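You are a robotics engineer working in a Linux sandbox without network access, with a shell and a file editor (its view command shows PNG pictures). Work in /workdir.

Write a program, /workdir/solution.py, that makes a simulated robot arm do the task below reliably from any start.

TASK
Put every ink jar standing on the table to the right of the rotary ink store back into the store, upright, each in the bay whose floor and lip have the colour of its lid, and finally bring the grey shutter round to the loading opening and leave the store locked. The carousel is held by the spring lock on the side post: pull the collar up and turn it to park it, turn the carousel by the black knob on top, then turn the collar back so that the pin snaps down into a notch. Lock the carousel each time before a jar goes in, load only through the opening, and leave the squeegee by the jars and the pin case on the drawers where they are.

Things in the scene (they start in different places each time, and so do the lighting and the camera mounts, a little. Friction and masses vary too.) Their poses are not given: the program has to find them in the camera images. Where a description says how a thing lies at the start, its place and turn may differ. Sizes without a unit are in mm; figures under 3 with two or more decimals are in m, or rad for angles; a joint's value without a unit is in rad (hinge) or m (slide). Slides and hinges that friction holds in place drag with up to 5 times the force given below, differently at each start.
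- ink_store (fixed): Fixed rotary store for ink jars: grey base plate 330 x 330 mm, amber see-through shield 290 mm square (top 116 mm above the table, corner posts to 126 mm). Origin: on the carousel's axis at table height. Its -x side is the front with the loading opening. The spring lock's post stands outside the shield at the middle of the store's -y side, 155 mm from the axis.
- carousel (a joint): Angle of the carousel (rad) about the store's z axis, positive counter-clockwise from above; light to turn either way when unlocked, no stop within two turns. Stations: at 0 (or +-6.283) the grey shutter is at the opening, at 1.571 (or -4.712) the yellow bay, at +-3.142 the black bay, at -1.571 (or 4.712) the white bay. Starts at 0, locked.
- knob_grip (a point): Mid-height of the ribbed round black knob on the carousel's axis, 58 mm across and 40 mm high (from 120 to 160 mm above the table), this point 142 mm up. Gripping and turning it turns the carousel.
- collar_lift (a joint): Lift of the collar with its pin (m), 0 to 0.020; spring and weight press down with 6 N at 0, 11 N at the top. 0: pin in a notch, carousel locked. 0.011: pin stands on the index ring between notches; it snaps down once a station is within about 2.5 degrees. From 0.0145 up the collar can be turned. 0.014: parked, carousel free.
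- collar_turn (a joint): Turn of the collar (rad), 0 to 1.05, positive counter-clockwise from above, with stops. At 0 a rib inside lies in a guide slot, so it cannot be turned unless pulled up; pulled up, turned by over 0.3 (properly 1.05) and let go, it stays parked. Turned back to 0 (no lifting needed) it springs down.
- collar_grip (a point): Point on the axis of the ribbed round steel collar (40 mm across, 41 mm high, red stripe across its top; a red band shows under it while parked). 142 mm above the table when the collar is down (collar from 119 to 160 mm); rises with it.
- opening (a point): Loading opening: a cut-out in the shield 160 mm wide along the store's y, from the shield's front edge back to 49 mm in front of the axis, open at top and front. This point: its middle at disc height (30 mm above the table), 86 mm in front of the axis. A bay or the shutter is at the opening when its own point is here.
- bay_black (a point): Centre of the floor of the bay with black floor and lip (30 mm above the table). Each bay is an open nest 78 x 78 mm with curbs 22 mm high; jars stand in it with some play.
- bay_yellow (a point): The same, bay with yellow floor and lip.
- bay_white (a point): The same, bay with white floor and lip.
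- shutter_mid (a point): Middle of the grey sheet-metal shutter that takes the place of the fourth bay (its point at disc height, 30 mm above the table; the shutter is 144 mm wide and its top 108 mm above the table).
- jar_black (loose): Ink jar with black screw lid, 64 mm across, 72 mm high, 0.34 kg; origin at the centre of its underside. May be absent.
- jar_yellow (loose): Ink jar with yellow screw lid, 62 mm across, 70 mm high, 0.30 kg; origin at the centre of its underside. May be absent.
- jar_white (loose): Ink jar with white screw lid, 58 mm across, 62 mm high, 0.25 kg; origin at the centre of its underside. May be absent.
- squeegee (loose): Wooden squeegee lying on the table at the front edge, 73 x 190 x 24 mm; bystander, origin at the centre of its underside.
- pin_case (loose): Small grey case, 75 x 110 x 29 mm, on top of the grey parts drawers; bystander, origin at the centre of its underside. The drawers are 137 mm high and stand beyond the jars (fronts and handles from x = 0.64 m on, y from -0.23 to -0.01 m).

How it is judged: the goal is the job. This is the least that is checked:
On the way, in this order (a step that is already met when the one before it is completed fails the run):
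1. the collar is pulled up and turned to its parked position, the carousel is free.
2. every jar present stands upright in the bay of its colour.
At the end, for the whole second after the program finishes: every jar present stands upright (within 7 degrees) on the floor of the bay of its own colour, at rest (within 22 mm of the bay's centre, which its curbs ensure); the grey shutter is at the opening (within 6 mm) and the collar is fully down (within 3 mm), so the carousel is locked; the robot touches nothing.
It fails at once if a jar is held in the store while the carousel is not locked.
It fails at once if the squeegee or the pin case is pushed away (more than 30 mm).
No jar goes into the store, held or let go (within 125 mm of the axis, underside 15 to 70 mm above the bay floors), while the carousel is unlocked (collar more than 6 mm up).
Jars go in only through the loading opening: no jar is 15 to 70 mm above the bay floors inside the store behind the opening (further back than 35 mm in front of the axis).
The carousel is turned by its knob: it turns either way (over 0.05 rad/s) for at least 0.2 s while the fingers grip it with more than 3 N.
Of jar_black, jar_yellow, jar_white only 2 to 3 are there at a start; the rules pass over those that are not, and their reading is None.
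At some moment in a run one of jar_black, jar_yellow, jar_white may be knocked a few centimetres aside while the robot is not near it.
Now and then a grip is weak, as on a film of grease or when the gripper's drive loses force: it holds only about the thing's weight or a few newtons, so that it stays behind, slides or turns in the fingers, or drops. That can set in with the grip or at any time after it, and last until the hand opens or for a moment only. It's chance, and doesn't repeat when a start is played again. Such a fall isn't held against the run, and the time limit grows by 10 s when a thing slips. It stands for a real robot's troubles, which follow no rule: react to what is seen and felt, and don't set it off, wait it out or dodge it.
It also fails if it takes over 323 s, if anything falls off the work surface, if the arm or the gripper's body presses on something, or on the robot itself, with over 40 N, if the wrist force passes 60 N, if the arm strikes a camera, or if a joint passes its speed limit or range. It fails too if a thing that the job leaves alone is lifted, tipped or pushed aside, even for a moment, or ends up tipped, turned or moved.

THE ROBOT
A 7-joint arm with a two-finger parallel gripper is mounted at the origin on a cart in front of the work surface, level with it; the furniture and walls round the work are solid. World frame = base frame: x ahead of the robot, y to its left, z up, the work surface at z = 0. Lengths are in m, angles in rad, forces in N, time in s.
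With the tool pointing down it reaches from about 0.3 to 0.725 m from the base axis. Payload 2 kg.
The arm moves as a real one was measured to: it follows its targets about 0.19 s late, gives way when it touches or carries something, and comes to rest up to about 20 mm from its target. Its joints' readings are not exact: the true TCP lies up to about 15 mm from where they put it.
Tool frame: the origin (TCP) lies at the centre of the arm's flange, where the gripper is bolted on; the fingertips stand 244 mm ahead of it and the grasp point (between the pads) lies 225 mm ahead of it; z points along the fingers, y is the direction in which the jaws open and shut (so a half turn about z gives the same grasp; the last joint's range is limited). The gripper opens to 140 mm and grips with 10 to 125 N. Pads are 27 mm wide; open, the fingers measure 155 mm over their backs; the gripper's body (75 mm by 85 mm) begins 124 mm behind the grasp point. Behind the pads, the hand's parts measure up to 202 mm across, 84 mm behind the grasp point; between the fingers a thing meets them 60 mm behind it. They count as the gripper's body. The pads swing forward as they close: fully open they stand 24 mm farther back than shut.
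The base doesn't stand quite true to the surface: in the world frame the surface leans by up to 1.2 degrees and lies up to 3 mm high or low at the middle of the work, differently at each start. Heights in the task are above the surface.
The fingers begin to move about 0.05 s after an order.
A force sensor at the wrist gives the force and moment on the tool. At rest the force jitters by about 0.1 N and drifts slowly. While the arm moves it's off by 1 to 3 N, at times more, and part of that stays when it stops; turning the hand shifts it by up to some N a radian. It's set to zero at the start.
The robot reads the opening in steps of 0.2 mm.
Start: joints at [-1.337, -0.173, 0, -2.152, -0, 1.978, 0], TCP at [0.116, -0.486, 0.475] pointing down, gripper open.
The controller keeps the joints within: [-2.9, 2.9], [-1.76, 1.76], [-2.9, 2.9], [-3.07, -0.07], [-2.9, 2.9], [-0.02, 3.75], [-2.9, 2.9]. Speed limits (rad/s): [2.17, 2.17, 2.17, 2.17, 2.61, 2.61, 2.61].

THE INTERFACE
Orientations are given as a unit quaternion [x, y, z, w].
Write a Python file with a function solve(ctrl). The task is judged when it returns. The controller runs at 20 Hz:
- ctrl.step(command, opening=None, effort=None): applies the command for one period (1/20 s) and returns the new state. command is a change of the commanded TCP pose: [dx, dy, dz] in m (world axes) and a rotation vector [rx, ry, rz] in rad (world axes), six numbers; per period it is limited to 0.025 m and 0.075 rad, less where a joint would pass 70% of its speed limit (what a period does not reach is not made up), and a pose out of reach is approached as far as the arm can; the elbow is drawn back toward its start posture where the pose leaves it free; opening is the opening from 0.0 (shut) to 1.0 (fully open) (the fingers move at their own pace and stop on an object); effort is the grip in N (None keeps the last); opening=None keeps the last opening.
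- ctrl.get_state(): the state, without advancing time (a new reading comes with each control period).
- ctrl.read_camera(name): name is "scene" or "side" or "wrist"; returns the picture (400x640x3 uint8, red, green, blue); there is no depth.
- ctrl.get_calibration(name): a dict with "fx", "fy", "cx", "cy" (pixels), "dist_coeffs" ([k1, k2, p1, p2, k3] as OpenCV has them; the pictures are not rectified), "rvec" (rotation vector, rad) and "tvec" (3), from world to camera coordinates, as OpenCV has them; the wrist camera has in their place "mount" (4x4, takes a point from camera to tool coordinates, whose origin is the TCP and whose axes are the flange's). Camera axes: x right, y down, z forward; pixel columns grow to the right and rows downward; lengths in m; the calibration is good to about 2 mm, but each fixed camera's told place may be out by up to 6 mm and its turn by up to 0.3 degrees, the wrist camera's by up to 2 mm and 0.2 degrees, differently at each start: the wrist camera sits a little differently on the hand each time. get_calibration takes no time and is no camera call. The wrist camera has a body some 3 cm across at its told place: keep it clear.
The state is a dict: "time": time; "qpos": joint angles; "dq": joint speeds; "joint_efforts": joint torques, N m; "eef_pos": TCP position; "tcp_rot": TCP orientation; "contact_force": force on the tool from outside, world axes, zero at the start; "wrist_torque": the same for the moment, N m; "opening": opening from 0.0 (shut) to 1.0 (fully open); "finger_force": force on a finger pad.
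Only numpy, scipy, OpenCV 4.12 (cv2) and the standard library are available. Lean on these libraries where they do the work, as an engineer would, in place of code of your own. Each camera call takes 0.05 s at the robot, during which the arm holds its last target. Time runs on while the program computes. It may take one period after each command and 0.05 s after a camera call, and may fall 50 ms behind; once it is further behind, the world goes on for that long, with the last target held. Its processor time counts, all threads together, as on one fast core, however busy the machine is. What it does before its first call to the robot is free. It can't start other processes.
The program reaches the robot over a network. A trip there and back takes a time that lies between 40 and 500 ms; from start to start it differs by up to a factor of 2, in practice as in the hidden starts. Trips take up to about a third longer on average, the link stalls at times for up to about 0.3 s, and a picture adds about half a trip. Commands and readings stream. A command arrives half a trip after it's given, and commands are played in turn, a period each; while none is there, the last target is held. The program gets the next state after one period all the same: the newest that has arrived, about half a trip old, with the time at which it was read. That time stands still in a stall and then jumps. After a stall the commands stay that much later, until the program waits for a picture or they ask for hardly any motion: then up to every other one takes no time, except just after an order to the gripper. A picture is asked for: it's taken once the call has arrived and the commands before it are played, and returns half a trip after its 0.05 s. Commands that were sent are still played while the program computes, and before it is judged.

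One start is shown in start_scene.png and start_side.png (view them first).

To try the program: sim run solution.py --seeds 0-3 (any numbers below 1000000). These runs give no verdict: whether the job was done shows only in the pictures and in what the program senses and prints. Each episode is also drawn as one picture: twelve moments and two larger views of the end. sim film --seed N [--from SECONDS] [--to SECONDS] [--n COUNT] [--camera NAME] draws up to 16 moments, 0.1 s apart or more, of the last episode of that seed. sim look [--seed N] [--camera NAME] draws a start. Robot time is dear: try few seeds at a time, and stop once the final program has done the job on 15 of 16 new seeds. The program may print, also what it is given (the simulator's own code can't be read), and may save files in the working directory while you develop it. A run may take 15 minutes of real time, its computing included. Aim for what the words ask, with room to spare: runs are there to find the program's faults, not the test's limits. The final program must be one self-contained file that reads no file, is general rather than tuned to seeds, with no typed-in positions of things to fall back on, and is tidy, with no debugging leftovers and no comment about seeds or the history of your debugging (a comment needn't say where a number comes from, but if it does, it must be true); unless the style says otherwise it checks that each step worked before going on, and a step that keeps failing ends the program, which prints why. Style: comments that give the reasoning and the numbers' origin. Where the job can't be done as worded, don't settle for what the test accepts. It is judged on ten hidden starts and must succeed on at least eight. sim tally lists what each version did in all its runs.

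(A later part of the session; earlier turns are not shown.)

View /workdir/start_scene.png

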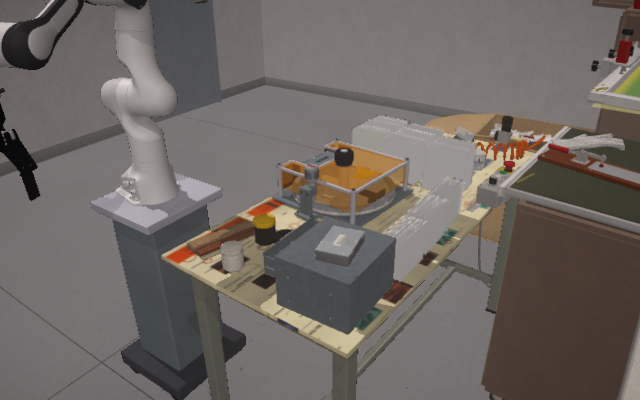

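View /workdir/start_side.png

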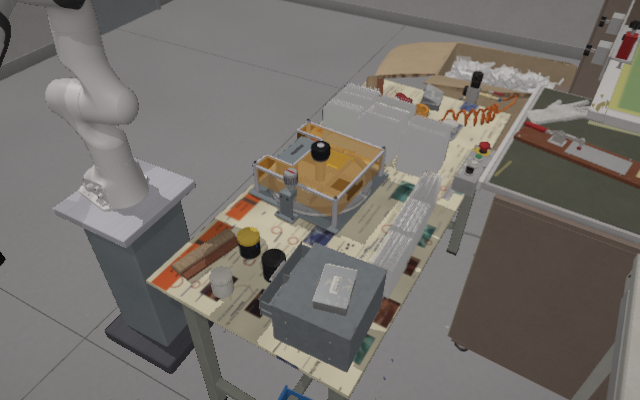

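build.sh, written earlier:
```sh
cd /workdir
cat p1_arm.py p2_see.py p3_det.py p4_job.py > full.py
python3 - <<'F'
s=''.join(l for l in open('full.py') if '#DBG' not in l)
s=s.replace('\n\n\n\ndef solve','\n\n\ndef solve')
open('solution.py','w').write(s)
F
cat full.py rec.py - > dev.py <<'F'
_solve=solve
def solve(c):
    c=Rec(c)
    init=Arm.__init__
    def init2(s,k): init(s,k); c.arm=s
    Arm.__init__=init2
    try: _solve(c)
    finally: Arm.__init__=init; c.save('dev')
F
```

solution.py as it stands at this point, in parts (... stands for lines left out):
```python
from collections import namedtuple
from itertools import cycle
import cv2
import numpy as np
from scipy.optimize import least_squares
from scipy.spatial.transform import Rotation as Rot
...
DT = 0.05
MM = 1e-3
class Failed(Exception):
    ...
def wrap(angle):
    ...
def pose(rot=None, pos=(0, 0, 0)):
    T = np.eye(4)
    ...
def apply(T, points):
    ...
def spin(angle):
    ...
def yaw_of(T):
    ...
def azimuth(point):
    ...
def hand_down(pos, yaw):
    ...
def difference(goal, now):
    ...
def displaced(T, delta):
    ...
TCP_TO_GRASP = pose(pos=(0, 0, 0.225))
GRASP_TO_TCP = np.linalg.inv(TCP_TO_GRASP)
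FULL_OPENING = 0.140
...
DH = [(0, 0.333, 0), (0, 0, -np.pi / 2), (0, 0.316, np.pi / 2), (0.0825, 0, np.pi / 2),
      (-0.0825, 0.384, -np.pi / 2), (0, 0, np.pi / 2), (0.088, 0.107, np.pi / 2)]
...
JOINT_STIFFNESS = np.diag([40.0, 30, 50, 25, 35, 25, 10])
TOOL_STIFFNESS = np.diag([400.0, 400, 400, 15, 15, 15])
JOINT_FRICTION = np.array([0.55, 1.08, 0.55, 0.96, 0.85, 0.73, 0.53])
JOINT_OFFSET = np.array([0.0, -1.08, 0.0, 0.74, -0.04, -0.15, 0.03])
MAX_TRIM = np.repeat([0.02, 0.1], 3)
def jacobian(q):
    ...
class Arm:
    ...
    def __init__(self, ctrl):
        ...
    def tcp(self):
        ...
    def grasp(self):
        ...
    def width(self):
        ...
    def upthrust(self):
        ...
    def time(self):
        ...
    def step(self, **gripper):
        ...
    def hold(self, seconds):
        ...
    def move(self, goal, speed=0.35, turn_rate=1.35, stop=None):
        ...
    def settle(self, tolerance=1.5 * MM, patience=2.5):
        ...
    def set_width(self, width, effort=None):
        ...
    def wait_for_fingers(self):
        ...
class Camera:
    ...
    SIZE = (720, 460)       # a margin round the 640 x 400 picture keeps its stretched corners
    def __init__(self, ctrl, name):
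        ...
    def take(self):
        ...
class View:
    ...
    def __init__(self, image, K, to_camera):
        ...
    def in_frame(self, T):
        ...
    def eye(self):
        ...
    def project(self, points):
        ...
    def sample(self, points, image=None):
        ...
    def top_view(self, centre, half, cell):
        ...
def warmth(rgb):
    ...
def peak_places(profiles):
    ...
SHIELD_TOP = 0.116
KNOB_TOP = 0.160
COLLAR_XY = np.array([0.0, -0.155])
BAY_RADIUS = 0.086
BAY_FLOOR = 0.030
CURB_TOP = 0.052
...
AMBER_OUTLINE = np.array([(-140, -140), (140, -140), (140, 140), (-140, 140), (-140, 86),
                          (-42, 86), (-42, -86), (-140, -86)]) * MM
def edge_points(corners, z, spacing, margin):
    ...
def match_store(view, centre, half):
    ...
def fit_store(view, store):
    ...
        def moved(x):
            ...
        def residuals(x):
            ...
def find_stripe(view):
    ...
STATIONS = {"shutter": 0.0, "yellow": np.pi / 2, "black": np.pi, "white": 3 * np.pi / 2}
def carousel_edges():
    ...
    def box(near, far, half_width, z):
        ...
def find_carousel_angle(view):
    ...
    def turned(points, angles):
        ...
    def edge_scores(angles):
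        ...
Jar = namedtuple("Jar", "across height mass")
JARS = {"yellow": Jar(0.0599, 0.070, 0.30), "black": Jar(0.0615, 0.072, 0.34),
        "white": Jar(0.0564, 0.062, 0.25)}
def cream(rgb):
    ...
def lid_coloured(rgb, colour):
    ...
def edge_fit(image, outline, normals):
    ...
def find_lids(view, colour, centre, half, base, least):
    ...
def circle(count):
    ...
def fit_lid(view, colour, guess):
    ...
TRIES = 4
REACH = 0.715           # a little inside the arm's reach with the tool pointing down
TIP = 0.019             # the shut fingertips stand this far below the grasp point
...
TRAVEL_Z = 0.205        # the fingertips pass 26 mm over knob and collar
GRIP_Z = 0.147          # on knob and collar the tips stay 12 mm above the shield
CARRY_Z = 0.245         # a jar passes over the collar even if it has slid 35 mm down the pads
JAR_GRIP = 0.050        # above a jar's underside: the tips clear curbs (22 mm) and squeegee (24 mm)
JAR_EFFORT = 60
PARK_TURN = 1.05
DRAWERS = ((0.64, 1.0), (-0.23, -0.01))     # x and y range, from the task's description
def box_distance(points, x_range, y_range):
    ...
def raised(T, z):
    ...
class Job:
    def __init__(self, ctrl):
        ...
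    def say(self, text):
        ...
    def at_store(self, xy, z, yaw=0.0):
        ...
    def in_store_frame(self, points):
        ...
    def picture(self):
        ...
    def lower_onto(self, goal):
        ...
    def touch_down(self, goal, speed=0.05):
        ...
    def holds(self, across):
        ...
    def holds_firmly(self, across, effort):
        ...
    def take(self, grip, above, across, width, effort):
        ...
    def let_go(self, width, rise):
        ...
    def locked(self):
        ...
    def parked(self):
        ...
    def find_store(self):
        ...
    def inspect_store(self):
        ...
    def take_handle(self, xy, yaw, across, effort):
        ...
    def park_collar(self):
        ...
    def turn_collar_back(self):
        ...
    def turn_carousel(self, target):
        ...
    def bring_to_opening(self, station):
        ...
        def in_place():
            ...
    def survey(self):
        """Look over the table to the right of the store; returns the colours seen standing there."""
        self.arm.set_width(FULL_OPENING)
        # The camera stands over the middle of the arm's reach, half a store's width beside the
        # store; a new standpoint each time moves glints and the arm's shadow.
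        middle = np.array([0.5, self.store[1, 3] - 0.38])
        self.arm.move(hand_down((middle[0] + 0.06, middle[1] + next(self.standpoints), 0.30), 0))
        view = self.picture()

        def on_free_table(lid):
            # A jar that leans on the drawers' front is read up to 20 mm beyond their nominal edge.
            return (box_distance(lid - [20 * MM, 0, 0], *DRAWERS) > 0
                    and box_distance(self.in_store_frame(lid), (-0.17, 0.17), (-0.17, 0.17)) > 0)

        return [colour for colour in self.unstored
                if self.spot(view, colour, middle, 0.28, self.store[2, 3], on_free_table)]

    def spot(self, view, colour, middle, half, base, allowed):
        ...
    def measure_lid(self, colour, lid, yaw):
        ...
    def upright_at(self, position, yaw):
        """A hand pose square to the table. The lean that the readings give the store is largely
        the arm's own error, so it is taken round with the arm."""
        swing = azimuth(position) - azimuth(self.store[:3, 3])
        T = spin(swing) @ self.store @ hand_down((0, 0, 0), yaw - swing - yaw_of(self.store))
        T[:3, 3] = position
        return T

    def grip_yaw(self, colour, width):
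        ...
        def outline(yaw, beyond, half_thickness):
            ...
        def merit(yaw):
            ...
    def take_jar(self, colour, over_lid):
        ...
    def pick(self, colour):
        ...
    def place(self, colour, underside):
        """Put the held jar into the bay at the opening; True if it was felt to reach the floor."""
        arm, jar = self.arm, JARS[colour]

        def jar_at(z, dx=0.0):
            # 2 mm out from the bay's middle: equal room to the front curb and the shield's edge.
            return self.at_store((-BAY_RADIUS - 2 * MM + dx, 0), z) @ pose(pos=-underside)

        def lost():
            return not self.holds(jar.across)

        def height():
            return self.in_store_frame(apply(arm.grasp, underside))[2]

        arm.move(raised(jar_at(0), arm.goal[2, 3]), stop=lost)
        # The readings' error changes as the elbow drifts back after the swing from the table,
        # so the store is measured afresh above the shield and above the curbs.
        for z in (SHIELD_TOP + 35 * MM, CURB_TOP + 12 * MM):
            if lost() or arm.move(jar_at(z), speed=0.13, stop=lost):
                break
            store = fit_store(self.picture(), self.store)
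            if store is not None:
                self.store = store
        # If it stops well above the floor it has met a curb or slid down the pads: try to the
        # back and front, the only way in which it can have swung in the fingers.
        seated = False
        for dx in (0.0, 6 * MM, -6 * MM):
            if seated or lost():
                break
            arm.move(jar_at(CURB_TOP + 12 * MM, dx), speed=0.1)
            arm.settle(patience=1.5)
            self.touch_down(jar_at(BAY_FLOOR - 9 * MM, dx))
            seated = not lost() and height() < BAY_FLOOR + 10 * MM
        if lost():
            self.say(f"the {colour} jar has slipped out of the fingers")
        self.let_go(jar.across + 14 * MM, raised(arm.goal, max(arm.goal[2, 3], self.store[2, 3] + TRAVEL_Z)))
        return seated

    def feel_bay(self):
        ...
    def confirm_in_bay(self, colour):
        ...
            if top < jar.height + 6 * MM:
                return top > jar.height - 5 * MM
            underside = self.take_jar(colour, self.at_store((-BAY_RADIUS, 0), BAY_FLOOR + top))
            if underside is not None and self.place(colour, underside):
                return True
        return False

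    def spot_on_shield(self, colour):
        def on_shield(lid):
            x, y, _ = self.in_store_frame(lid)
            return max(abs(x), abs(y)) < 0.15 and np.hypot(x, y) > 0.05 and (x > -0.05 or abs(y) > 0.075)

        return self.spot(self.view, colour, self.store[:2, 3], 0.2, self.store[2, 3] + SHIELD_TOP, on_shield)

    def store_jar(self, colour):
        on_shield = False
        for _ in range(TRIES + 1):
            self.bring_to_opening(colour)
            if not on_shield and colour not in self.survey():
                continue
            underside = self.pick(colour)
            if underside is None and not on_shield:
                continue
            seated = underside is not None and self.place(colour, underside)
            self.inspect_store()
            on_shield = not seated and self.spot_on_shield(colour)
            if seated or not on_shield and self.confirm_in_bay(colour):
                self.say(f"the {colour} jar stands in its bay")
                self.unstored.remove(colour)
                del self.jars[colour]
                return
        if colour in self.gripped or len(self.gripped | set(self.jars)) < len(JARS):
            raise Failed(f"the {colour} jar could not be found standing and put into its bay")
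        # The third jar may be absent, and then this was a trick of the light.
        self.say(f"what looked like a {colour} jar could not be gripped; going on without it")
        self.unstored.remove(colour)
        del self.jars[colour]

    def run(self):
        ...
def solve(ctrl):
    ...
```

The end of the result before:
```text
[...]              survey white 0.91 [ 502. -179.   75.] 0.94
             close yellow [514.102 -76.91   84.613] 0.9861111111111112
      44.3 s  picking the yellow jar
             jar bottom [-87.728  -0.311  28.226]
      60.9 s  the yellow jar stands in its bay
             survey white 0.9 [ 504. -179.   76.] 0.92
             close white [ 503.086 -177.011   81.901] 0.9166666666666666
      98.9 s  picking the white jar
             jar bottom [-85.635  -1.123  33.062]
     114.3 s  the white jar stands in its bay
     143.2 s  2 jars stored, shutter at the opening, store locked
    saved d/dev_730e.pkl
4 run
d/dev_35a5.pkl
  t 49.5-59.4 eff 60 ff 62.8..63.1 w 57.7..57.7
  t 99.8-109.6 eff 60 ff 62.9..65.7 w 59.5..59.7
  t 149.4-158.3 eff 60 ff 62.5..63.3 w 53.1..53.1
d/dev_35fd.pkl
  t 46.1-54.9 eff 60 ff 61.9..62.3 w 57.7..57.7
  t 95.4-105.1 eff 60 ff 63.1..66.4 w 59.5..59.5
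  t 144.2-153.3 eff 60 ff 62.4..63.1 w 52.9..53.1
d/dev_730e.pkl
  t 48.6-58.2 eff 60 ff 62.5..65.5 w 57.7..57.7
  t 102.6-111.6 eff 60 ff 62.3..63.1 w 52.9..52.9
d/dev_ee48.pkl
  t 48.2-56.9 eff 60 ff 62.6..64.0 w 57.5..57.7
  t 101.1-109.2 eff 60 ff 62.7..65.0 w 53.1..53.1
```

```bash
cd /workdir; python3 - <<'E'
s=open('p1_arm.py').read()
s='''"""Put the ink jars back into the rotary store and leave it shuttered and locked.

A fixed camera finds the store roughly. Everything else is measured with the wrist camera close
to where it is used, so that the error of the joint readings drops out. For each jar the collar
is parked, the jar's bay is turned to the opening by the knob, the carousel is locked, and the
jar is lowered in from above. Collar and carousel are checked in a picture after every handling,
the jars by the fingers' width and force and by the height at which they touch down.
A jar that has fallen on its side is not stood up again: the program then stops and says so.
"""
'''+s
open('p1_arm.py','w').write(s)
s=open('p4_job.py').read()
s=s.replace("is largely\n        the arm's own error","is partly\n        the arm's own error")
s=s.replace("""            if store is not None:
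                self.store = store
        # If""","""            if store is not None and np.linalg.norm(difference(store, self.store)[:3]) < 15 * MM:
                self.store = store
        # If""")
s=s.replace("""        self.let_go(jar.across + 14 * MM, raised(arm.goal, max(arm.goal[2, 3], self.store[2, 3] + TRAVEL_Z)))
""","""        clear = max(arm.goal[2, 3], self.store[2, 3] + TRAVEL_Z)
        self.let_go(jar.across + 14 * MM, raised(arm.goal, clear))
""")
s=s.replace("""            return max(abs(x), abs(y)) < 0.15 and np.hypot(x, y) > 0.05 and (x > -0.05 or abs(y) > 0.075)

        return self.spot(self.view, colour, self.store[:2, 3], 0.2, self.store[2, 3] + SHIELD_TOP, on_shield)
""","""            in_opening = x < -0.05 and abs(y) < 0.075
            return max(abs(x), abs(y)) < 0.15 and np.hypot(x, y) > 0.05 and not in_opening

        x, y, table = self.store[:3, 3]
        return self.spot(self.view, colour, (x, y), 0.2, table + SHIELD_TOP, on_shield)
""").replace("""    def spot_on_shield(self, colour):
""","""    def spot_on_shield(self, colour):
        \"\"\"Has a dropped jar landed upright on the shield's top?\"\"\"
""").replace("""    def store_jar(self, colour):
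""","""    def store_jar(self, colour):
        \"\"\"Bring its bay round and put a jar in. It is looked for anew: it may have been knocked.\"\"\"
""")
s=s.replace("""        # The camera stands over the middle of the arm's reach, half a store's width beside the
        # store; a new standpoint each time moves glints and the arm's shadow.""","""        # From over the middle of the arm's reach the picture takes in all the table beside the
        # store; a new standpoint each time moves glints and the arm's shadow.""")
s=s.replace("# A jar that leans on the drawers' front is read up to 20 mm beyond their nominal edge.","# A jar close to the drawers may be read too far out, so 20 mm are allowed for there.")
open('p4_job.py','w').write(s)
E
sh build.sh; cat solution.py; awk 'length>105' solution.py; python3 -m pyflakes solution.py 2>&1 | head
```

```text
"""Put the ink jars back into the rotary store and leave it shuttered and locked.

A fixed camera finds the store roughly. Everything else is measured with the wrist camera close
to where it is used, so that the error of the joint readings drops out. For each jar the collar
is parked, the jar's bay is turned to the opening by the knob, the carousel is locked, and the
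jar is lowered in from above. Collar and carousel are checked in a picture after every handling,
the jars by the fingers' width and force and by the height at which they touch down.
A jar that has fallen on its side is not stood up again: the program then stops and says so.
"""
from collections import namedtuple
from itertools import cycle

import cv2
import numpy as np
from scipy.optimize import least_squares
from scipy.spatial.transform import Rotation as Rot

cv2.setNumThreads(1)

DT = 0.05
MM = 1e-3


class Failed(Exception):
    """A step could not be completed; the text says why."""


def wrap(angle):
    return (angle + np.pi) % (2 * np.pi) - np.pi


def pose(rot=None, pos=(0, 0, 0)):
    T = np.eye(4)
    if rot is not None:
        T[:3, :3] = rot.as_matrix()
    T[:3, 3] = pos
    return T


def apply(T, points):
    return np.asarray(points, float) @ T[:3, :3].T + T[:3, 3]


def spin(angle):
    return pose(Rot.from_euler("z", angle))


def yaw_of(T):
    return np.arctan2(T[1, 0], T[0, 0])


def azimuth(point):
    return np.arctan2(point[1], point[0])


def hand_down(pos, yaw):
    """Grasp pose with the fingers pointing down and the tool's x axis at this yaw."""
    return pose(Rot.from_euler("xz", [np.pi, yaw]), pos)


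def difference(goal, now):
    """Shift and rotation vector, in world axes, that take one pose to another."""
    turn = Rot.from_matrix(goal[:3, :3] @ now[:3, :3].T).as_rotvec()
    return np.r_[goal[:3, 3] - now[:3, 3], turn]


def displaced(T, delta):
    out = T.copy()
    out[:3, :3] = Rot.from_rotvec(delta[3:]).as_matrix() @ T[:3, :3]
    out[:3, 3] += delta[:3]
    return out


# ---------------------------------------------------------------- the arm

TCP_TO_GRASP = pose(pos=(0, 0, 0.225))
GRASP_TO_TCP = np.linalg.inv(TCP_TO_GRASP)
FULL_OPENING = 0.140
# Modified DH table (a, d, alpha) of a Franka arm; it reproduces the reported TCP pose.
DH = [(0, 0.333, 0), (0, 0, -np.pi / 2), (0, 0.316, np.pi / 2), (0.0825, 0, np.pi / 2),
      (-0.0825, 0.384, -np.pi / 2), (0, 0, np.pi / 2), (0.088, 0.107, np.pi / 2)]
# The arm acts like joint springs plus a tool spring, with dry friction in the joints. These
# stiffnesses explain its resting errors; friction and offset (N m) are half the width and the
# middle of the torque band in which each joint was found to stick.
JOINT_STIFFNESS = np.diag([40.0, 30, 50, 25, 35, 25, 10])
TOOL_STIFFNESS = np.diag([400.0, 400, 400, 15, 15, 15])
JOINT_FRICTION = np.array([0.55, 1.08, 0.55, 0.96, 0.85, 0.73, 0.53])
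JOINT_OFFSET = np.array([0.0, -1.08, 0.0, 0.74, -0.04, -0.15, 0.03])
MAX_TRIM = np.repeat([0.02, 0.1], 3)


def jacobian(q):
    T, axes, origins = np.eye(4), [], []
    for (a, d, alpha), angle in zip(DH, q):
        c, s, ca, sa = np.cos(angle), np.sin(angle), np.cos(alpha), np.sin(alpha)
        T = T @ [[c, -s, 0, a], [s * ca, c * ca, -sa, -d * sa],
                 [s * sa, c * sa, ca, d * ca], [0, 0, 0, 1]]
        axes.append(T[:3, 2])
        origins.append(T[:3, 3])
    axes = np.array(axes)
    return np.vstack([np.cross(axes, T[:3, 3] - np.array(origins)).T, axes.T])


class Arm:
    """Leads the grasp point along smooth paths and makes up for friction and sag."""

    def __init__(self, ctrl):
        self.ctrl = ctrl
        self.state = ctrl.get_state()
        self.sent = self.tcp            # the controller's target, summed from our commands
        self.goal = self.grasp          # where the grasp frame should be now
        self.trim = np.zeros(6)         # slow integral correction of the target
        self.load = 0.0                 # known downward force on the fingers, N

    @property
    def tcp(self):
        return pose(Rot.from_quat(self.state["tcp_rot"]), self.state["eef_pos"])

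    @property
    def grasp(self):
        return self.tcp @ TCP_TO_GRASP

    @property
    def width(self):
        return self.state["opening"] * FULL_OPENING

    @property
    def upthrust(self):
        return self.state["contact_force"][2]

    @property
    def time(self):
        return self.state["time"]

    def step(self, **gripper):
        target = self.goal @ GRASP_TO_TCP
        J = jacobian(self.state["qpos"])
        J_inv = np.linalg.pinv(J)
        # Push each joint toward its goal with 90 % of its friction: short of the whole, the
        # push cannot move a joint by itself, so it does not oscillate on a slow link.
        push = np.clip(J_inv @ difference(target, self.tcp) / 0.002, -1, 1)
        torque = JOINT_OFFSET + 0.9 * JOINT_FRICTION * push + J[2] * self.load
        stiffness = JOINT_STIFFNESS @ J_inv + J.T @ TOOL_STIFFNESS
        lead = np.linalg.lstsq(stiffness, torque, rcond=None)[0]
        command = difference(displaced(target, lead + self.trim), self.sent)
        # Stay inside the controller's limits per period, so that our sum remains its target.
        command /= max(1, np.linalg.norm(command[:3]) / 0.024, np.linalg.norm(command[3:]) / 0.074)
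        self.sent = displaced(self.sent, command)
        self.state = self.ctrl.step(command, **gripper)

    def hold(self, seconds):
        for _ in range(round(seconds / DT)):
            self.step()

    def move(self, goal, speed=0.35, turn_rate=1.35, stop=None):
        """Go straight to a pose at these peak speeds; True if stop() ended the move early."""
        start, delta = self.goal, difference(goal, self.goal)
        # Yaws are kept within half a turn of zero: never take the short cut behind the hand,
        # which would run the last joint into its limit.
        yaw = yaw_of(goal) - yaw_of(start)
        if abs(yaw) > 2 and yaw * delta[5] < 0:
            delta[3:] *= 1 - 2 * np.pi / np.linalg.norm(delta[3:])
        # The last joint also has to undo the arm's swing about its base.
        swing = azimuth(goal[:3, 3]) - azimuth(start[:3, 3])
        way, turn = np.linalg.norm(delta[:3]), max(np.linalg.norm(delta[3:]), abs(delta[5] - swing))
        # The smoothstep peaks at 1.5 times its mean speed and at 6 way / t^2 = 1.2 m/s^2.
        seconds = max(1.5 * way / speed, 1.5 * turn / turn_rate, np.sqrt(5 * way), 0.2)
        for u in np.linspace(0, 1, int(seconds / DT) + 2)[1:]:
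            self.goal = displaced(start, delta * u * u * (3 - 2 * u))
            self.step()
            if stop and stop():
                return True
        return False

    def settle(self, tolerance=1.5 * MM, patience=2.5):
        """In free space: wait until the hand rests at its goal. Returns the distance left."""
        self.hold(0.3)
        for _ in range(round(patience / DT)):
            error = difference(self.goal, self.grasp)
            J = jacobian(self.state["qpos"])
            velocity = J @ self.state["dq"]
            if np.linalg.norm(velocity[:3]) < 0.008 and np.linalg.norm(velocity[3:]) < 0.03:
                if np.linalg.norm(error[:3]) < tolerance and np.linalg.norm(error[3:]) < 0.012:
                    break
                self.trim += 0.07 * difference(self.goal @ GRASP_TO_TCP, self.tcp)
                self.trim = np.clip(self.trim, -MAX_TRIM, MAX_TRIM)
            self.step()
        return np.linalg.norm(difference(self.goal, self.grasp)[:3])

    def set_width(self, width, effort=None):
        """Order an opening without waiting for the fingers."""
        self.step(opening=width / FULL_OPENING, effort=effort)

    def wait_for_fingers(self):
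        # The order and its answer take up to 0.5 s on the link; then wait for a standstill.
        self.hold(0.35)
        for _ in range(30):
            before = self.width
            self.hold(0.15)
            if abs(self.width - before) < 0.3 * MM:
                return


# ---------------------------------------------------------------- pictures

class Camera:
    """Hands out undistorted pictures together with the pose they were taken from."""
    SIZE = (720, 460)       # a margin round the 640 x 400 picture keeps its stretched corners

    def __init__(self, ctrl, name):
        self.ctrl, self.name = ctrl, name
        self.cal = cal = ctrl.get_calibration(name)
        K = np.array([[cal["fx"], 0, cal["cx"]], [0, cal["fy"], cal["cy"]], [0, 0, 1]])
        self.K = K + [[0, 0, 40], [0, 0, 30], [0, 0, 0]]
        self.maps = cv2.initUndistortRectifyMap(
            K, np.asarray(cal["dist_coeffs"]), None, self.K, self.SIZE, cv2.CV_32FC1)

    def take(self):
        image = cv2.remap(self.ctrl.read_camera(self.name), *self.maps, cv2.INTER_LINEAR)
        if "mount" in self.cal:
            state = self.ctrl.get_state()
            tcp = pose(Rot.from_quat(state["tcp_rot"]), state["eef_pos"])
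            from_world = np.linalg.inv(tcp @ self.cal["mount"])
        else:
            from_world = pose(Rot.from_rotvec(self.cal["rvec"]), self.cal["tvec"])
        return View(image.astype(np.float32), self.K, from_world)


class View:
    """A picture and the transform that takes points of some frame to the camera."""

    def __init__(self, image, K, to_camera):
        self.image, self.K, self.to_camera = image, K, to_camera

    def in_frame(self, T):
        return View(self.image, self.K, self.to_camera @ T)

    @property
    def eye(self):
        return np.linalg.inv(self.to_camera)[:3, 3]

    def project(self, points):
        p = apply(self.to_camera, points) @ self.K.T
        return p[..., :2] / p[..., 2:]

    def sample(self, points, image=None):
        """Colours seen at an (m, n, 3) array of points; zero outside the picture."""
        return cv2.remap(self.image if image is None else image,
                         self.project(points).astype(np.float32), None, cv2.INTER_LINEAR)

    def top_view(self, centre, half, cell):
        """The level square round a point as from straight above (rows x, columns y)."""
        n = round(half / cell)
        plane = np.array([[0, cell, centre[0] - n * cell], [cell, 0, centre[1] - n * cell],
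                          [0, 0, centre[2]], [0, 0, 1]])
        image = cv2.warpPerspective(self.image, self.K @ self.to_camera[:3] @ plane,
                                    (2 * n + 1, 2 * n + 1),
                                    flags=cv2.INTER_LINEAR | cv2.WARP_INVERSE_MAP)
        return image, (np.arange(2 * n + 1) - n) * cell


def warmth(rgb):
    """About 0 on greys, 0.27 on the amber shield, over 0.4 on yellow; shade hardly alters it."""
    return (rgb[..., 0] - rgb[..., 2]) / (rgb.sum(-1) + 20)


def peak_places(profiles):
    """Sub-sample index of the highest value in each row, and that value."""
    rows = np.arange(len(profiles))
    k = profiles[:, 1:-1].argmax(1) + 1
    a, b, c = profiles[rows, k - 1], profiles[rows, k], profiles[rows, k + 1]
    return k + np.clip(0.5 * (c - a) / np.maximum(2 * b - a - c, 1e-6), -1, 1), b


# ---------------------------------------------------------------- the store

# Heights and places in the store's frame, from the task's description.
SHIELD_TOP = 0.116
KNOB_TOP = 0.160
COLLAR_XY = np.array([0.0, -0.155])
BAY_RADIUS = 0.086
BAY_FLOOR = 0.030
CURB_TOP = 0.052
# Where the amber top meets its grey frame, counter-clockwise; measured in wrist pictures.
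AMBER_OUTLINE = np.array([(-140, -140), (140, -140), (140, 140), (-140, 140), (-140, 86),
                          (-42, 86), (-42, -86), (-140, -86)]) * MM


def edge_points(corners, z, spacing, margin):
    """Points along a closed counter-clockwise polygon, and their outward normals."""
    points, normals = [], []
    for a, b in zip(corners, np.roll(corners, -1, 0)):
        length = np.linalg.norm(b - a)
        along = (b - a) / length
        for s in np.arange(margin, length - margin, spacing):
            points.append([*(a + s * along), z])
            normals.append([along[1], -along[0], 0])
    return np.array(points), np.array(normals)


def match_store(view, centre, half):
    """Rough pose of the store near a point, from the U shape of its amber top."""
    cell, n = 4 * MM, 52
    image, axis = view.top_view([*centre[:2], SHIELD_TOP], half + n * cell, cell)
    red, green, blue = np.moveaxis(image, -1, 0)
    # Amber has its green about midway between red and blue; orange print has far less.
    amber = ((warmth(image) > 0.16) & (green - blue > 0.35 * (red - blue))).astype(np.float32)
    best = (-np.inf,)
    for yaw in np.radians(np.arange(-36, 37, 3)):
        corners = AMBER_OUTLINE @ spin(yaw)[:2, :2].T / cell + n
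        shape = np.zeros((2 * n + 1, 2 * n + 1), np.float32)
        cv2.fillPoly(shape, [np.round(corners[:, ::-1] * 16).astype(np.int32)], 1, shift=4)
        rim = cv2.dilate(shape, np.ones((7, 7))) - shape
        scores = cv2.matchTemplate(amber, shape / shape.sum() - 0.5 * rim / rim.sum(), cv2.TM_CCORR)
        _, score, _, (col, row) = cv2.minMaxLoc(scores)
        best = max(best, (score, yaw, row, col))
    score, yaw, row, col = best
    if score < 0.3:
        return None
    return pose(Rot.from_euler("z", yaw), [centre[0] + axis[row + n], centre[1] + axis[col + n], 0])


def fit_store(view, store):
    """Refine the store's pose on the amber-to-grey edges of its top; None if they do not fit."""
    points, normals = edge_points(AMBER_OUTLINE, SHIELD_TOP, 4 * MM, 8 * MM)
    pivot, lean = pose(pos=(0, 0, SHIELD_TOP)), store[:2, 2]
    for reach in (12, 6, 3, 3):
        seen = view.in_frame(store)
        offsets = np.arange(-reach - 3, reach + 3.1, 0.5) * MM
        colours = seen.sample(points[:, None] + offsets[:, None] * normals[:, None])
        chroma = colours[..., 0] - colours[..., 2]
        inside, outside = colours[:, :-12], colours[:, 12:]
        # The black fingers and things that hide the frame fail this test of both sides.
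        valid = (warmth(inside) > 0.15) & (warmth(outside) < 0.12) & (outside.min(-1) > 38)
        slope = chroma[:, 4:-8] - chroma[:, 8:-4]
        place, strength = peak_places(slope * cv2.dilate(valid.astype(np.uint8), np.ones((1, 5))))
        good = strength > 12
        if good.sum() < 50:
            return None
        p, n = points[good], normals[good]
        found = seen.project(p + (offsets[6] + place[good] * 0.5 * MM)[:, None] * n)
        tangent = seen.project(p + np.cross([0, 0, MM], n)) - seen.project(p)
        across = tangent[:, ::-1] * [1, -1] / np.linalg.norm(tangent, axis=1)[:, None]

        def moved(x):
            return store @ pivot @ pose(Rot.from_rotvec(x[3:]), x[:3]) @ np.linalg.inv(pivot)

        def residuals(x):
            T = moved(x)
            miss = ((view.in_frame(T).project(p) - found) * across).sum(1)
            # Part of a flat outline fixes the lean only weakly: stay near the lean given.
            return np.r_[miss, (T[:2, 2] - lean) * 50]

        fit = least_squares(residuals, np.zeros(6), loss="cauchy", f_scale=reach / 6,
< truncated lines 355-697 >
...L_Z + 10 * MM, end))
            self.inspect_store()
        if not self.parked:
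            raise Failed("the collar does not stay parked")

    def turn_collar_back(self):
        # A light grip, and 0.07 past the stop so that the rib is sure to meet its slot.
        yaw, end = self.turn - PARK_TURN / 2, -PARK_TURN / 2 - 0.07
        if self.take_handle(COLLAR_XY, yaw, 0.040, 20):
            self.arm.move(self.at_store(COLLAR_XY, GRIP_Z, end))
            self.arm.hold(0.4)
            self.let_go(0.076, self.at_store(COLLAR_XY, TRAVEL_Z, end))
        self.inspect_store()

    def turn_carousel(self, target):
        for _ in range(TRIES):
            # The pin finds a notch within 2.5 degrees; half of that leaves room for the camera.
            turn = np.clip(target - self.angle, -3.2, 3.2)
            if abs(turn) < np.radians(1.3):
                return
            if self.take_handle((0, 0), -turn / 2, 0.058, 30):
                self.arm.move(self.at_store((0, 0), GRIP_Z, turn / 2))
                self.arm.hold(0.6)
                self.let_go(0.094, self.at_store((0, 0), TRAVEL_Z, turn / 2))
                # A picture cannot count whole turns. However much the knob slipped, it is
                # within a quarter turn of half way.
                self.angle += turn / 2
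            self.inspect_store()
        if abs(target - self.angle) > np.radians(2.0):
            raise Failed("the carousel does not follow the knob")

    def bring_to_opening(self, station):
        """Unlock, turn a bay or the shutter to the opening, and lock again."""
        # The shorter way; a half turn goes counter-clockwise, as the order of the bays does.
        target = self.angle + wrap(STATIONS[station] - self.angle - 0.2) + 0.2

        def in_place():
            return abs(target - self.angle) < np.radians(3)

        for _ in range(TRIES):
            if in_place() and self.locked:
                return
            # A collar that is back at 0 but not down has its pin on the ring: line up afresh.
            if not in_place() or self.turn < 0.04:
                self.park_collar()
                self.turn_carousel(target)
            self.turn_collar_back()
        if not (in_place() and self.locked):
            raise Failed(f"the carousel does not lock with the {station} station at the opening")

    # ---- finding jars

    def survey(self):
        """Look over the table to the right of the store; returns the colours seen standing there."""
        self.arm.set_width(FULL_OPENING)
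        # From over the middle of the arm's reach the picture takes in all the table beside the
        # store; a new standpoint each time moves glints and the arm's shadow.
        middle = np.array([0.5, self.store[1, 3] - 0.38])
        self.arm.move(hand_down((middle[0] + 0.06, middle[1] + next(self.standpoints), 0.30), 0))
        view = self.picture()

        def on_free_table(lid):
            # A jar close to the drawers may be read too far out, so 20 mm are allowed for there.
            return (box_distance(lid - [20 * MM, 0, 0], *DRAWERS) > 0
                    and box_distance(self.in_store_frame(lid), (-0.17, 0.17), (-0.17, 0.17)) > 0)

        return [colour for colour in self.unstored
                if self.spot(view, colour, middle, 0.28, self.store[2, 3], on_free_table)]

    def spot(self, view, colour, middle, half, base, allowed):
        """Note the place of a jar that stands at height base in a picture; False if none does."""
        for score, xy in find_lids(view, colour, middle, half, base, least=0.55):
            lid = np.r_[xy, base + JARS[colour].height]
            # In the pictures black lids stayed under 70, white ones over 80 even in shadow.
            dark = np.median(view.top_view(lid, 18 * MM, 3 * MM)[0][..., 1]) < 75
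            if not allowed(lid) or colour != "yellow" and dark != (colour == "black"):
                continue
            # Lids mostly score over 0.75, but in glare no more than print and shadows can:
            # in doubt, go and look from straight above.
            if score < 0.75 or fit_lid(view, colour, lid)[1] < 0.55:
                lid = self.measure_lid(colour, lid, 0.0)
            if lid is not None:
                self.jars[colour] = lid
                return True
        return False

    def measure_lid(self, colour, lid, yaw):
        """The lid's centre from close above, where the lid hides the jar; None if it is not there."""
        best, least = None, 0.5     # clutter was found round on 0.45 of its outline at most
        # With the hand at (80, -25) mm from the lid the camera is straight above it.
        for offset in ((0.06, -0.025), (0.075, 0.0)):
            place = lid + apply(spin(yaw), (*offset, 0))
            place[:2] *= min(1, REACH / np.linalg.norm(place[:2]))
            place[2] = max(self.store[2, 3] + TRAVEL_Z, lid[2] + 0.10)
            self.arm.move(self.upright_at(place, yaw))
            view = self.picture()
            base = lid[2] - JARS[colour].height
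            for _, xy in find_lids(view, colour, lid[:2], 0.036, base, least=0.4)[:2]:
                centre, roundness = fit_lid(view, colour, (*xy, lid[2]))
                if roundness > least and abs(centre[2] - lid[2]) < 0.035:
                    best, least = centre, roundness
            if least > 0.75:
                break
        return best

    # ---- moving jars

    def upright_at(self, position, yaw):
        """A hand pose square to the table. The lean that the readings give the store is partly
        the arm's own error, so it is taken round with the arm."""
        swing = azimuth(position) - azimuth(self.store[:3, 3])
        T = spin(swing) @ self.store @ hand_down((0, 0, 0), yaw - swing - yaw_of(self.store))
        T[:3, 3] = position
        return T

    def grip_yaw(self, colour, width):
        """The hand's yaw, near zero if it can be, that leaves room round the open fingers."""
        lid = self.jars[colour]
        on_shield = self.in_store_frame(lid)[2] > KNOB_TOP

        def outline(yaw, beyond, half_thickness):
            return lid + apply(spin(yaw), [(x, side * (width / 2 + y), 0) for side in (-1, 1)
                                           for x in (-half_thickness, 0, half_thickness)
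                                           for y in (0, beyond)])

        def merit(yaw):
            # Beside other jars come only the thin fingers; beside taller things also their links.
            fingers, links = outline(yaw, 10 * MM, 14 * MM), outline(yaw, 35 * MM, 20 * MM)
            local = self.in_store_frame(links)
            gaps = [np.linalg.norm((fingers - other)[:, :2], axis=1).min() - JARS[name].across / 2
                    for name, other in self.jars.items() if name != colour]
            gaps.append(box_distance(links, *DRAWERS))
            gaps.append(box_distance(local, (-0.022, 0.022), (-0.20, -0.135)))     # the lock
            half = 0.029 if on_shield else 0.150                                   # knob or shield
            gaps.append(box_distance(local, (-half, half), (-half, half)))
            return min(30 * MM, *gaps) - 3 * MM * abs(yaw)

        return max(np.radians(np.arange(-90, 91, 7.5)), key=merit)

    def take_jar(self, colour, over_lid):
        """Grip a standing jar, given the hand's pose at its lid.

        Returns its underside in the grasp frame, or None."""
        arm, jar = self.arm, JARS[colour]
        grip = over_lid @ pose(pos=(0, 0, jar.height - JAR_GRIP))
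        above = raised(grip, max(arm.goal[2, 3], grip[2, 3] + 0.07))
        if not self.take(grip, above, jar.across, jar.across + 26 * MM, JAR_EFFORT):
            return None
        self.gripped.add(colour)
        underside = apply(np.linalg.inv(arm.grasp), over_lid[:3, 3]) + [0, 0, jar.height]
        underside[1] = 0.0          # the fingers have centred it
        arm.load = 9.81 * jar.mass
        return underside

    def pick(self, colour):
        """Lift a jar to carrying height; returns its underside in the grasp frame, or None."""
        arm, jar = self.arm, JARS[colour]
        width = jar.across + 26 * MM
        yaw = self.grip_yaw(colour, width)
        lid = self.measure_lid(colour, self.jars[colour], yaw)
        if lid is None:
            return None
        self.jars[colour] = lid
        self.say(f"picking the {colour} jar")
        underside = self.take_jar(colour, self.upright_at(lid, yaw))
        if underside is None:
            return None
        grip, top = arm.goal, raised(arm.goal, self.store[2, 3] + CARRY_Z)
        if not arm.move(top, speed=0.25, stop=lambda: not self.holds_firmly(jar.across, JAR_EFFORT)):
            return underside
        # Straight below is the place where it stood: put it back there, if it is still held.
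        self.say("the grip is failing")
        if self.holds(jar.across):
            arm.move(raised(grip, min(arm.goal[2, 3], grip[2, 3] + 35 * MM)),
                     stop=lambda: not self.holds(jar.across))
        if self.holds(jar.across):
            self.touch_down(raised(grip, grip[2, 3] - 8 * MM), speed=0.08)
        self.let_go(width, raised(grip, top[2, 3]))
        return None

    def place(self, colour, underside):
        """Put the held jar into the bay at the opening; True if it was felt to reach the floor."""
        arm, jar = self.arm, JARS[colour]

        def jar_at(z, dx=0.0):
            # 2 mm out from the bay's middle: equal room to the front curb and the shield's edge.
            return self.at_store((-BAY_RADIUS - 2 * MM + dx, 0), z) @ pose(pos=-underside)

        def lost():
            return not self.holds(jar.across)

        def height():
            return self.in_store_frame(apply(arm.grasp, underside))[2]

        arm.move(raised(jar_at(0), arm.goal[2, 3]), stop=lost)
        # The readings' error changes as the elbow drifts back after the swing from the table,
        # so the store is measured afresh above the shield and above the curbs.
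        for z in (SHIELD_TOP + 35 * MM, CURB_TOP + 12 * MM):
            if lost() or arm.move(jar_at(z), speed=0.13, stop=lost):
                break
            store = fit_store(self.picture(), self.store)
            if store is not None and np.linalg.norm(difference(store, self.store)[:3]) < 15 * MM:
                self.store = store
        # If it stops well above the floor it has met a curb or slid down the pads: try to the
        # back and front, the only way in which it can have swung in the fingers.
        seated = False
        for dx in (0.0, 6 * MM, -6 * MM):
            if seated or lost():
                break
            arm.move(jar_at(CURB_TOP + 12 * MM, dx), speed=0.1)
            arm.settle(patience=1.5)
            self.touch_down(jar_at(BAY_FLOOR - 9 * MM, dx))
            seated = not lost() and height() < BAY_FLOOR + 10 * MM
        if lost():
            self.say(f"the {colour} jar has slipped out of the fingers")
        clear = max(arm.goal[2, 3], self.store[2, 3] + TRAVEL_Z)
        self.let_go(jar.across + 14 * MM, raised(arm.goal, clear))
        return seated

    def feel_bay(self):
        """Height above the bay's floor of what stands in its middle, felt with the shut fingers."""
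        arm, xy = self.arm, (-BAY_RADIUS, 0)
        arm.set_width(0, 20)
        arm.move(self.at_store(xy, TRAVEL_Z))
        arm.wait_for_fingers()
        arm.move(self.at_store(xy, 0.155))
        arm.settle()
        self.touch_down(self.at_store(xy, BAY_FLOOR + TIP + 0.04), speed=0.04)
        # Pressing like this, the height reads 3 mm low on jars known to stand on the floor.
        top = self.in_store_frame(arm.grasp[:3, 3])[2] - TIP - BAY_FLOOR + 3 * MM
        arm.move(self.at_store(xy, TRAVEL_Z))
        return top

    def confirm_in_bay(self, colour):
        """After a doubtful placing: does the jar stand on the bay's floor? Reseats a high one."""
        jar = JARS[colour]
        for _ in range(2):
            top = self.feel_bay()
            if top < jar.height + 6 * MM:
                return top > jar.height - 5 * MM
            underside = self.take_jar(colour, self.at_store((-BAY_RADIUS, 0), BAY_FLOOR + top))
            if underside is not None and self.place(colour, underside):
                return True
        return False

    def spot_on_shield(self, colour):
        """Has a dropped jar landed upright on the shield's top?"""
        def on_shield(lid):
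            x, y, _ = self.in_store_frame(lid)
            in_opening = x < -0.05 and abs(y) < 0.075
            return max(abs(x), abs(y)) < 0.15 and np.hypot(x, y) > 0.05 and not in_opening

        x, y, table = self.store[:3, 3]
        return self.spot(self.view, colour, (x, y), 0.2, table + SHIELD_TOP, on_shield)

    def store_jar(self, colour):
        """Bring its bay round and put a jar in. It is looked for anew: it may have been knocked."""
        on_shield = False
        for _ in range(TRIES + 1):
            self.bring_to_opening(colour)
            if not on_shield and colour not in self.survey():
                continue
            underside = self.pick(colour)
            if underside is None and not on_shield:
                continue
            seated = underside is not None and self.place(colour, underside)
            self.inspect_store()
            on_shield = not seated and self.spot_on_shield(colour)
            if seated or not on_shield and self.confirm_in_bay(colour):
                self.say(f"the {colour} jar stands in its bay")
                self.unstored.remove(colour)
                del self.jars[colour]
                return
        if colour in self.gripped or len(self.gripped | set(self.jars)) < len(JARS):
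            raise Failed(f"the {colour} jar could not be found standing and put into its bay")
        # The third jar may be absent, and then this was a trick of the light.
        self.say(f"what looked like a {colour} jar could not be gripped; going on without it")
        self.unstored.remove(colour)
        del self.jars[colour]

    def run(self):
        self.find_store()
        self.inspect_store()
        # At least two jars are there; every later survey looks for the third one again.
        for _ in range(TRIES):
            self.survey()
            if len(self.jars) >= 2:
                break
        else:
            raise Failed("fewer than two jars can be seen on the table")
        self.inspect_store()
        while self.jars:
            self.store_jar(next(colour for colour in JARS if colour in self.jars))
        self.bring_to_opening("shutter")
        self.say(f"{len(self.gripped)} jars stored, shutter at the opening, store locked")


def solve(ctrl):
    try:
        Job(ctrl).run()
    except Failed as reason:
        print(f"Stopped: {reason}.")
    np.add.at(kernel, tuple(np.round(outline + n).astype(int).T), (normals[:, 0] + 1j * normals[:, 1]) ** 2)
```

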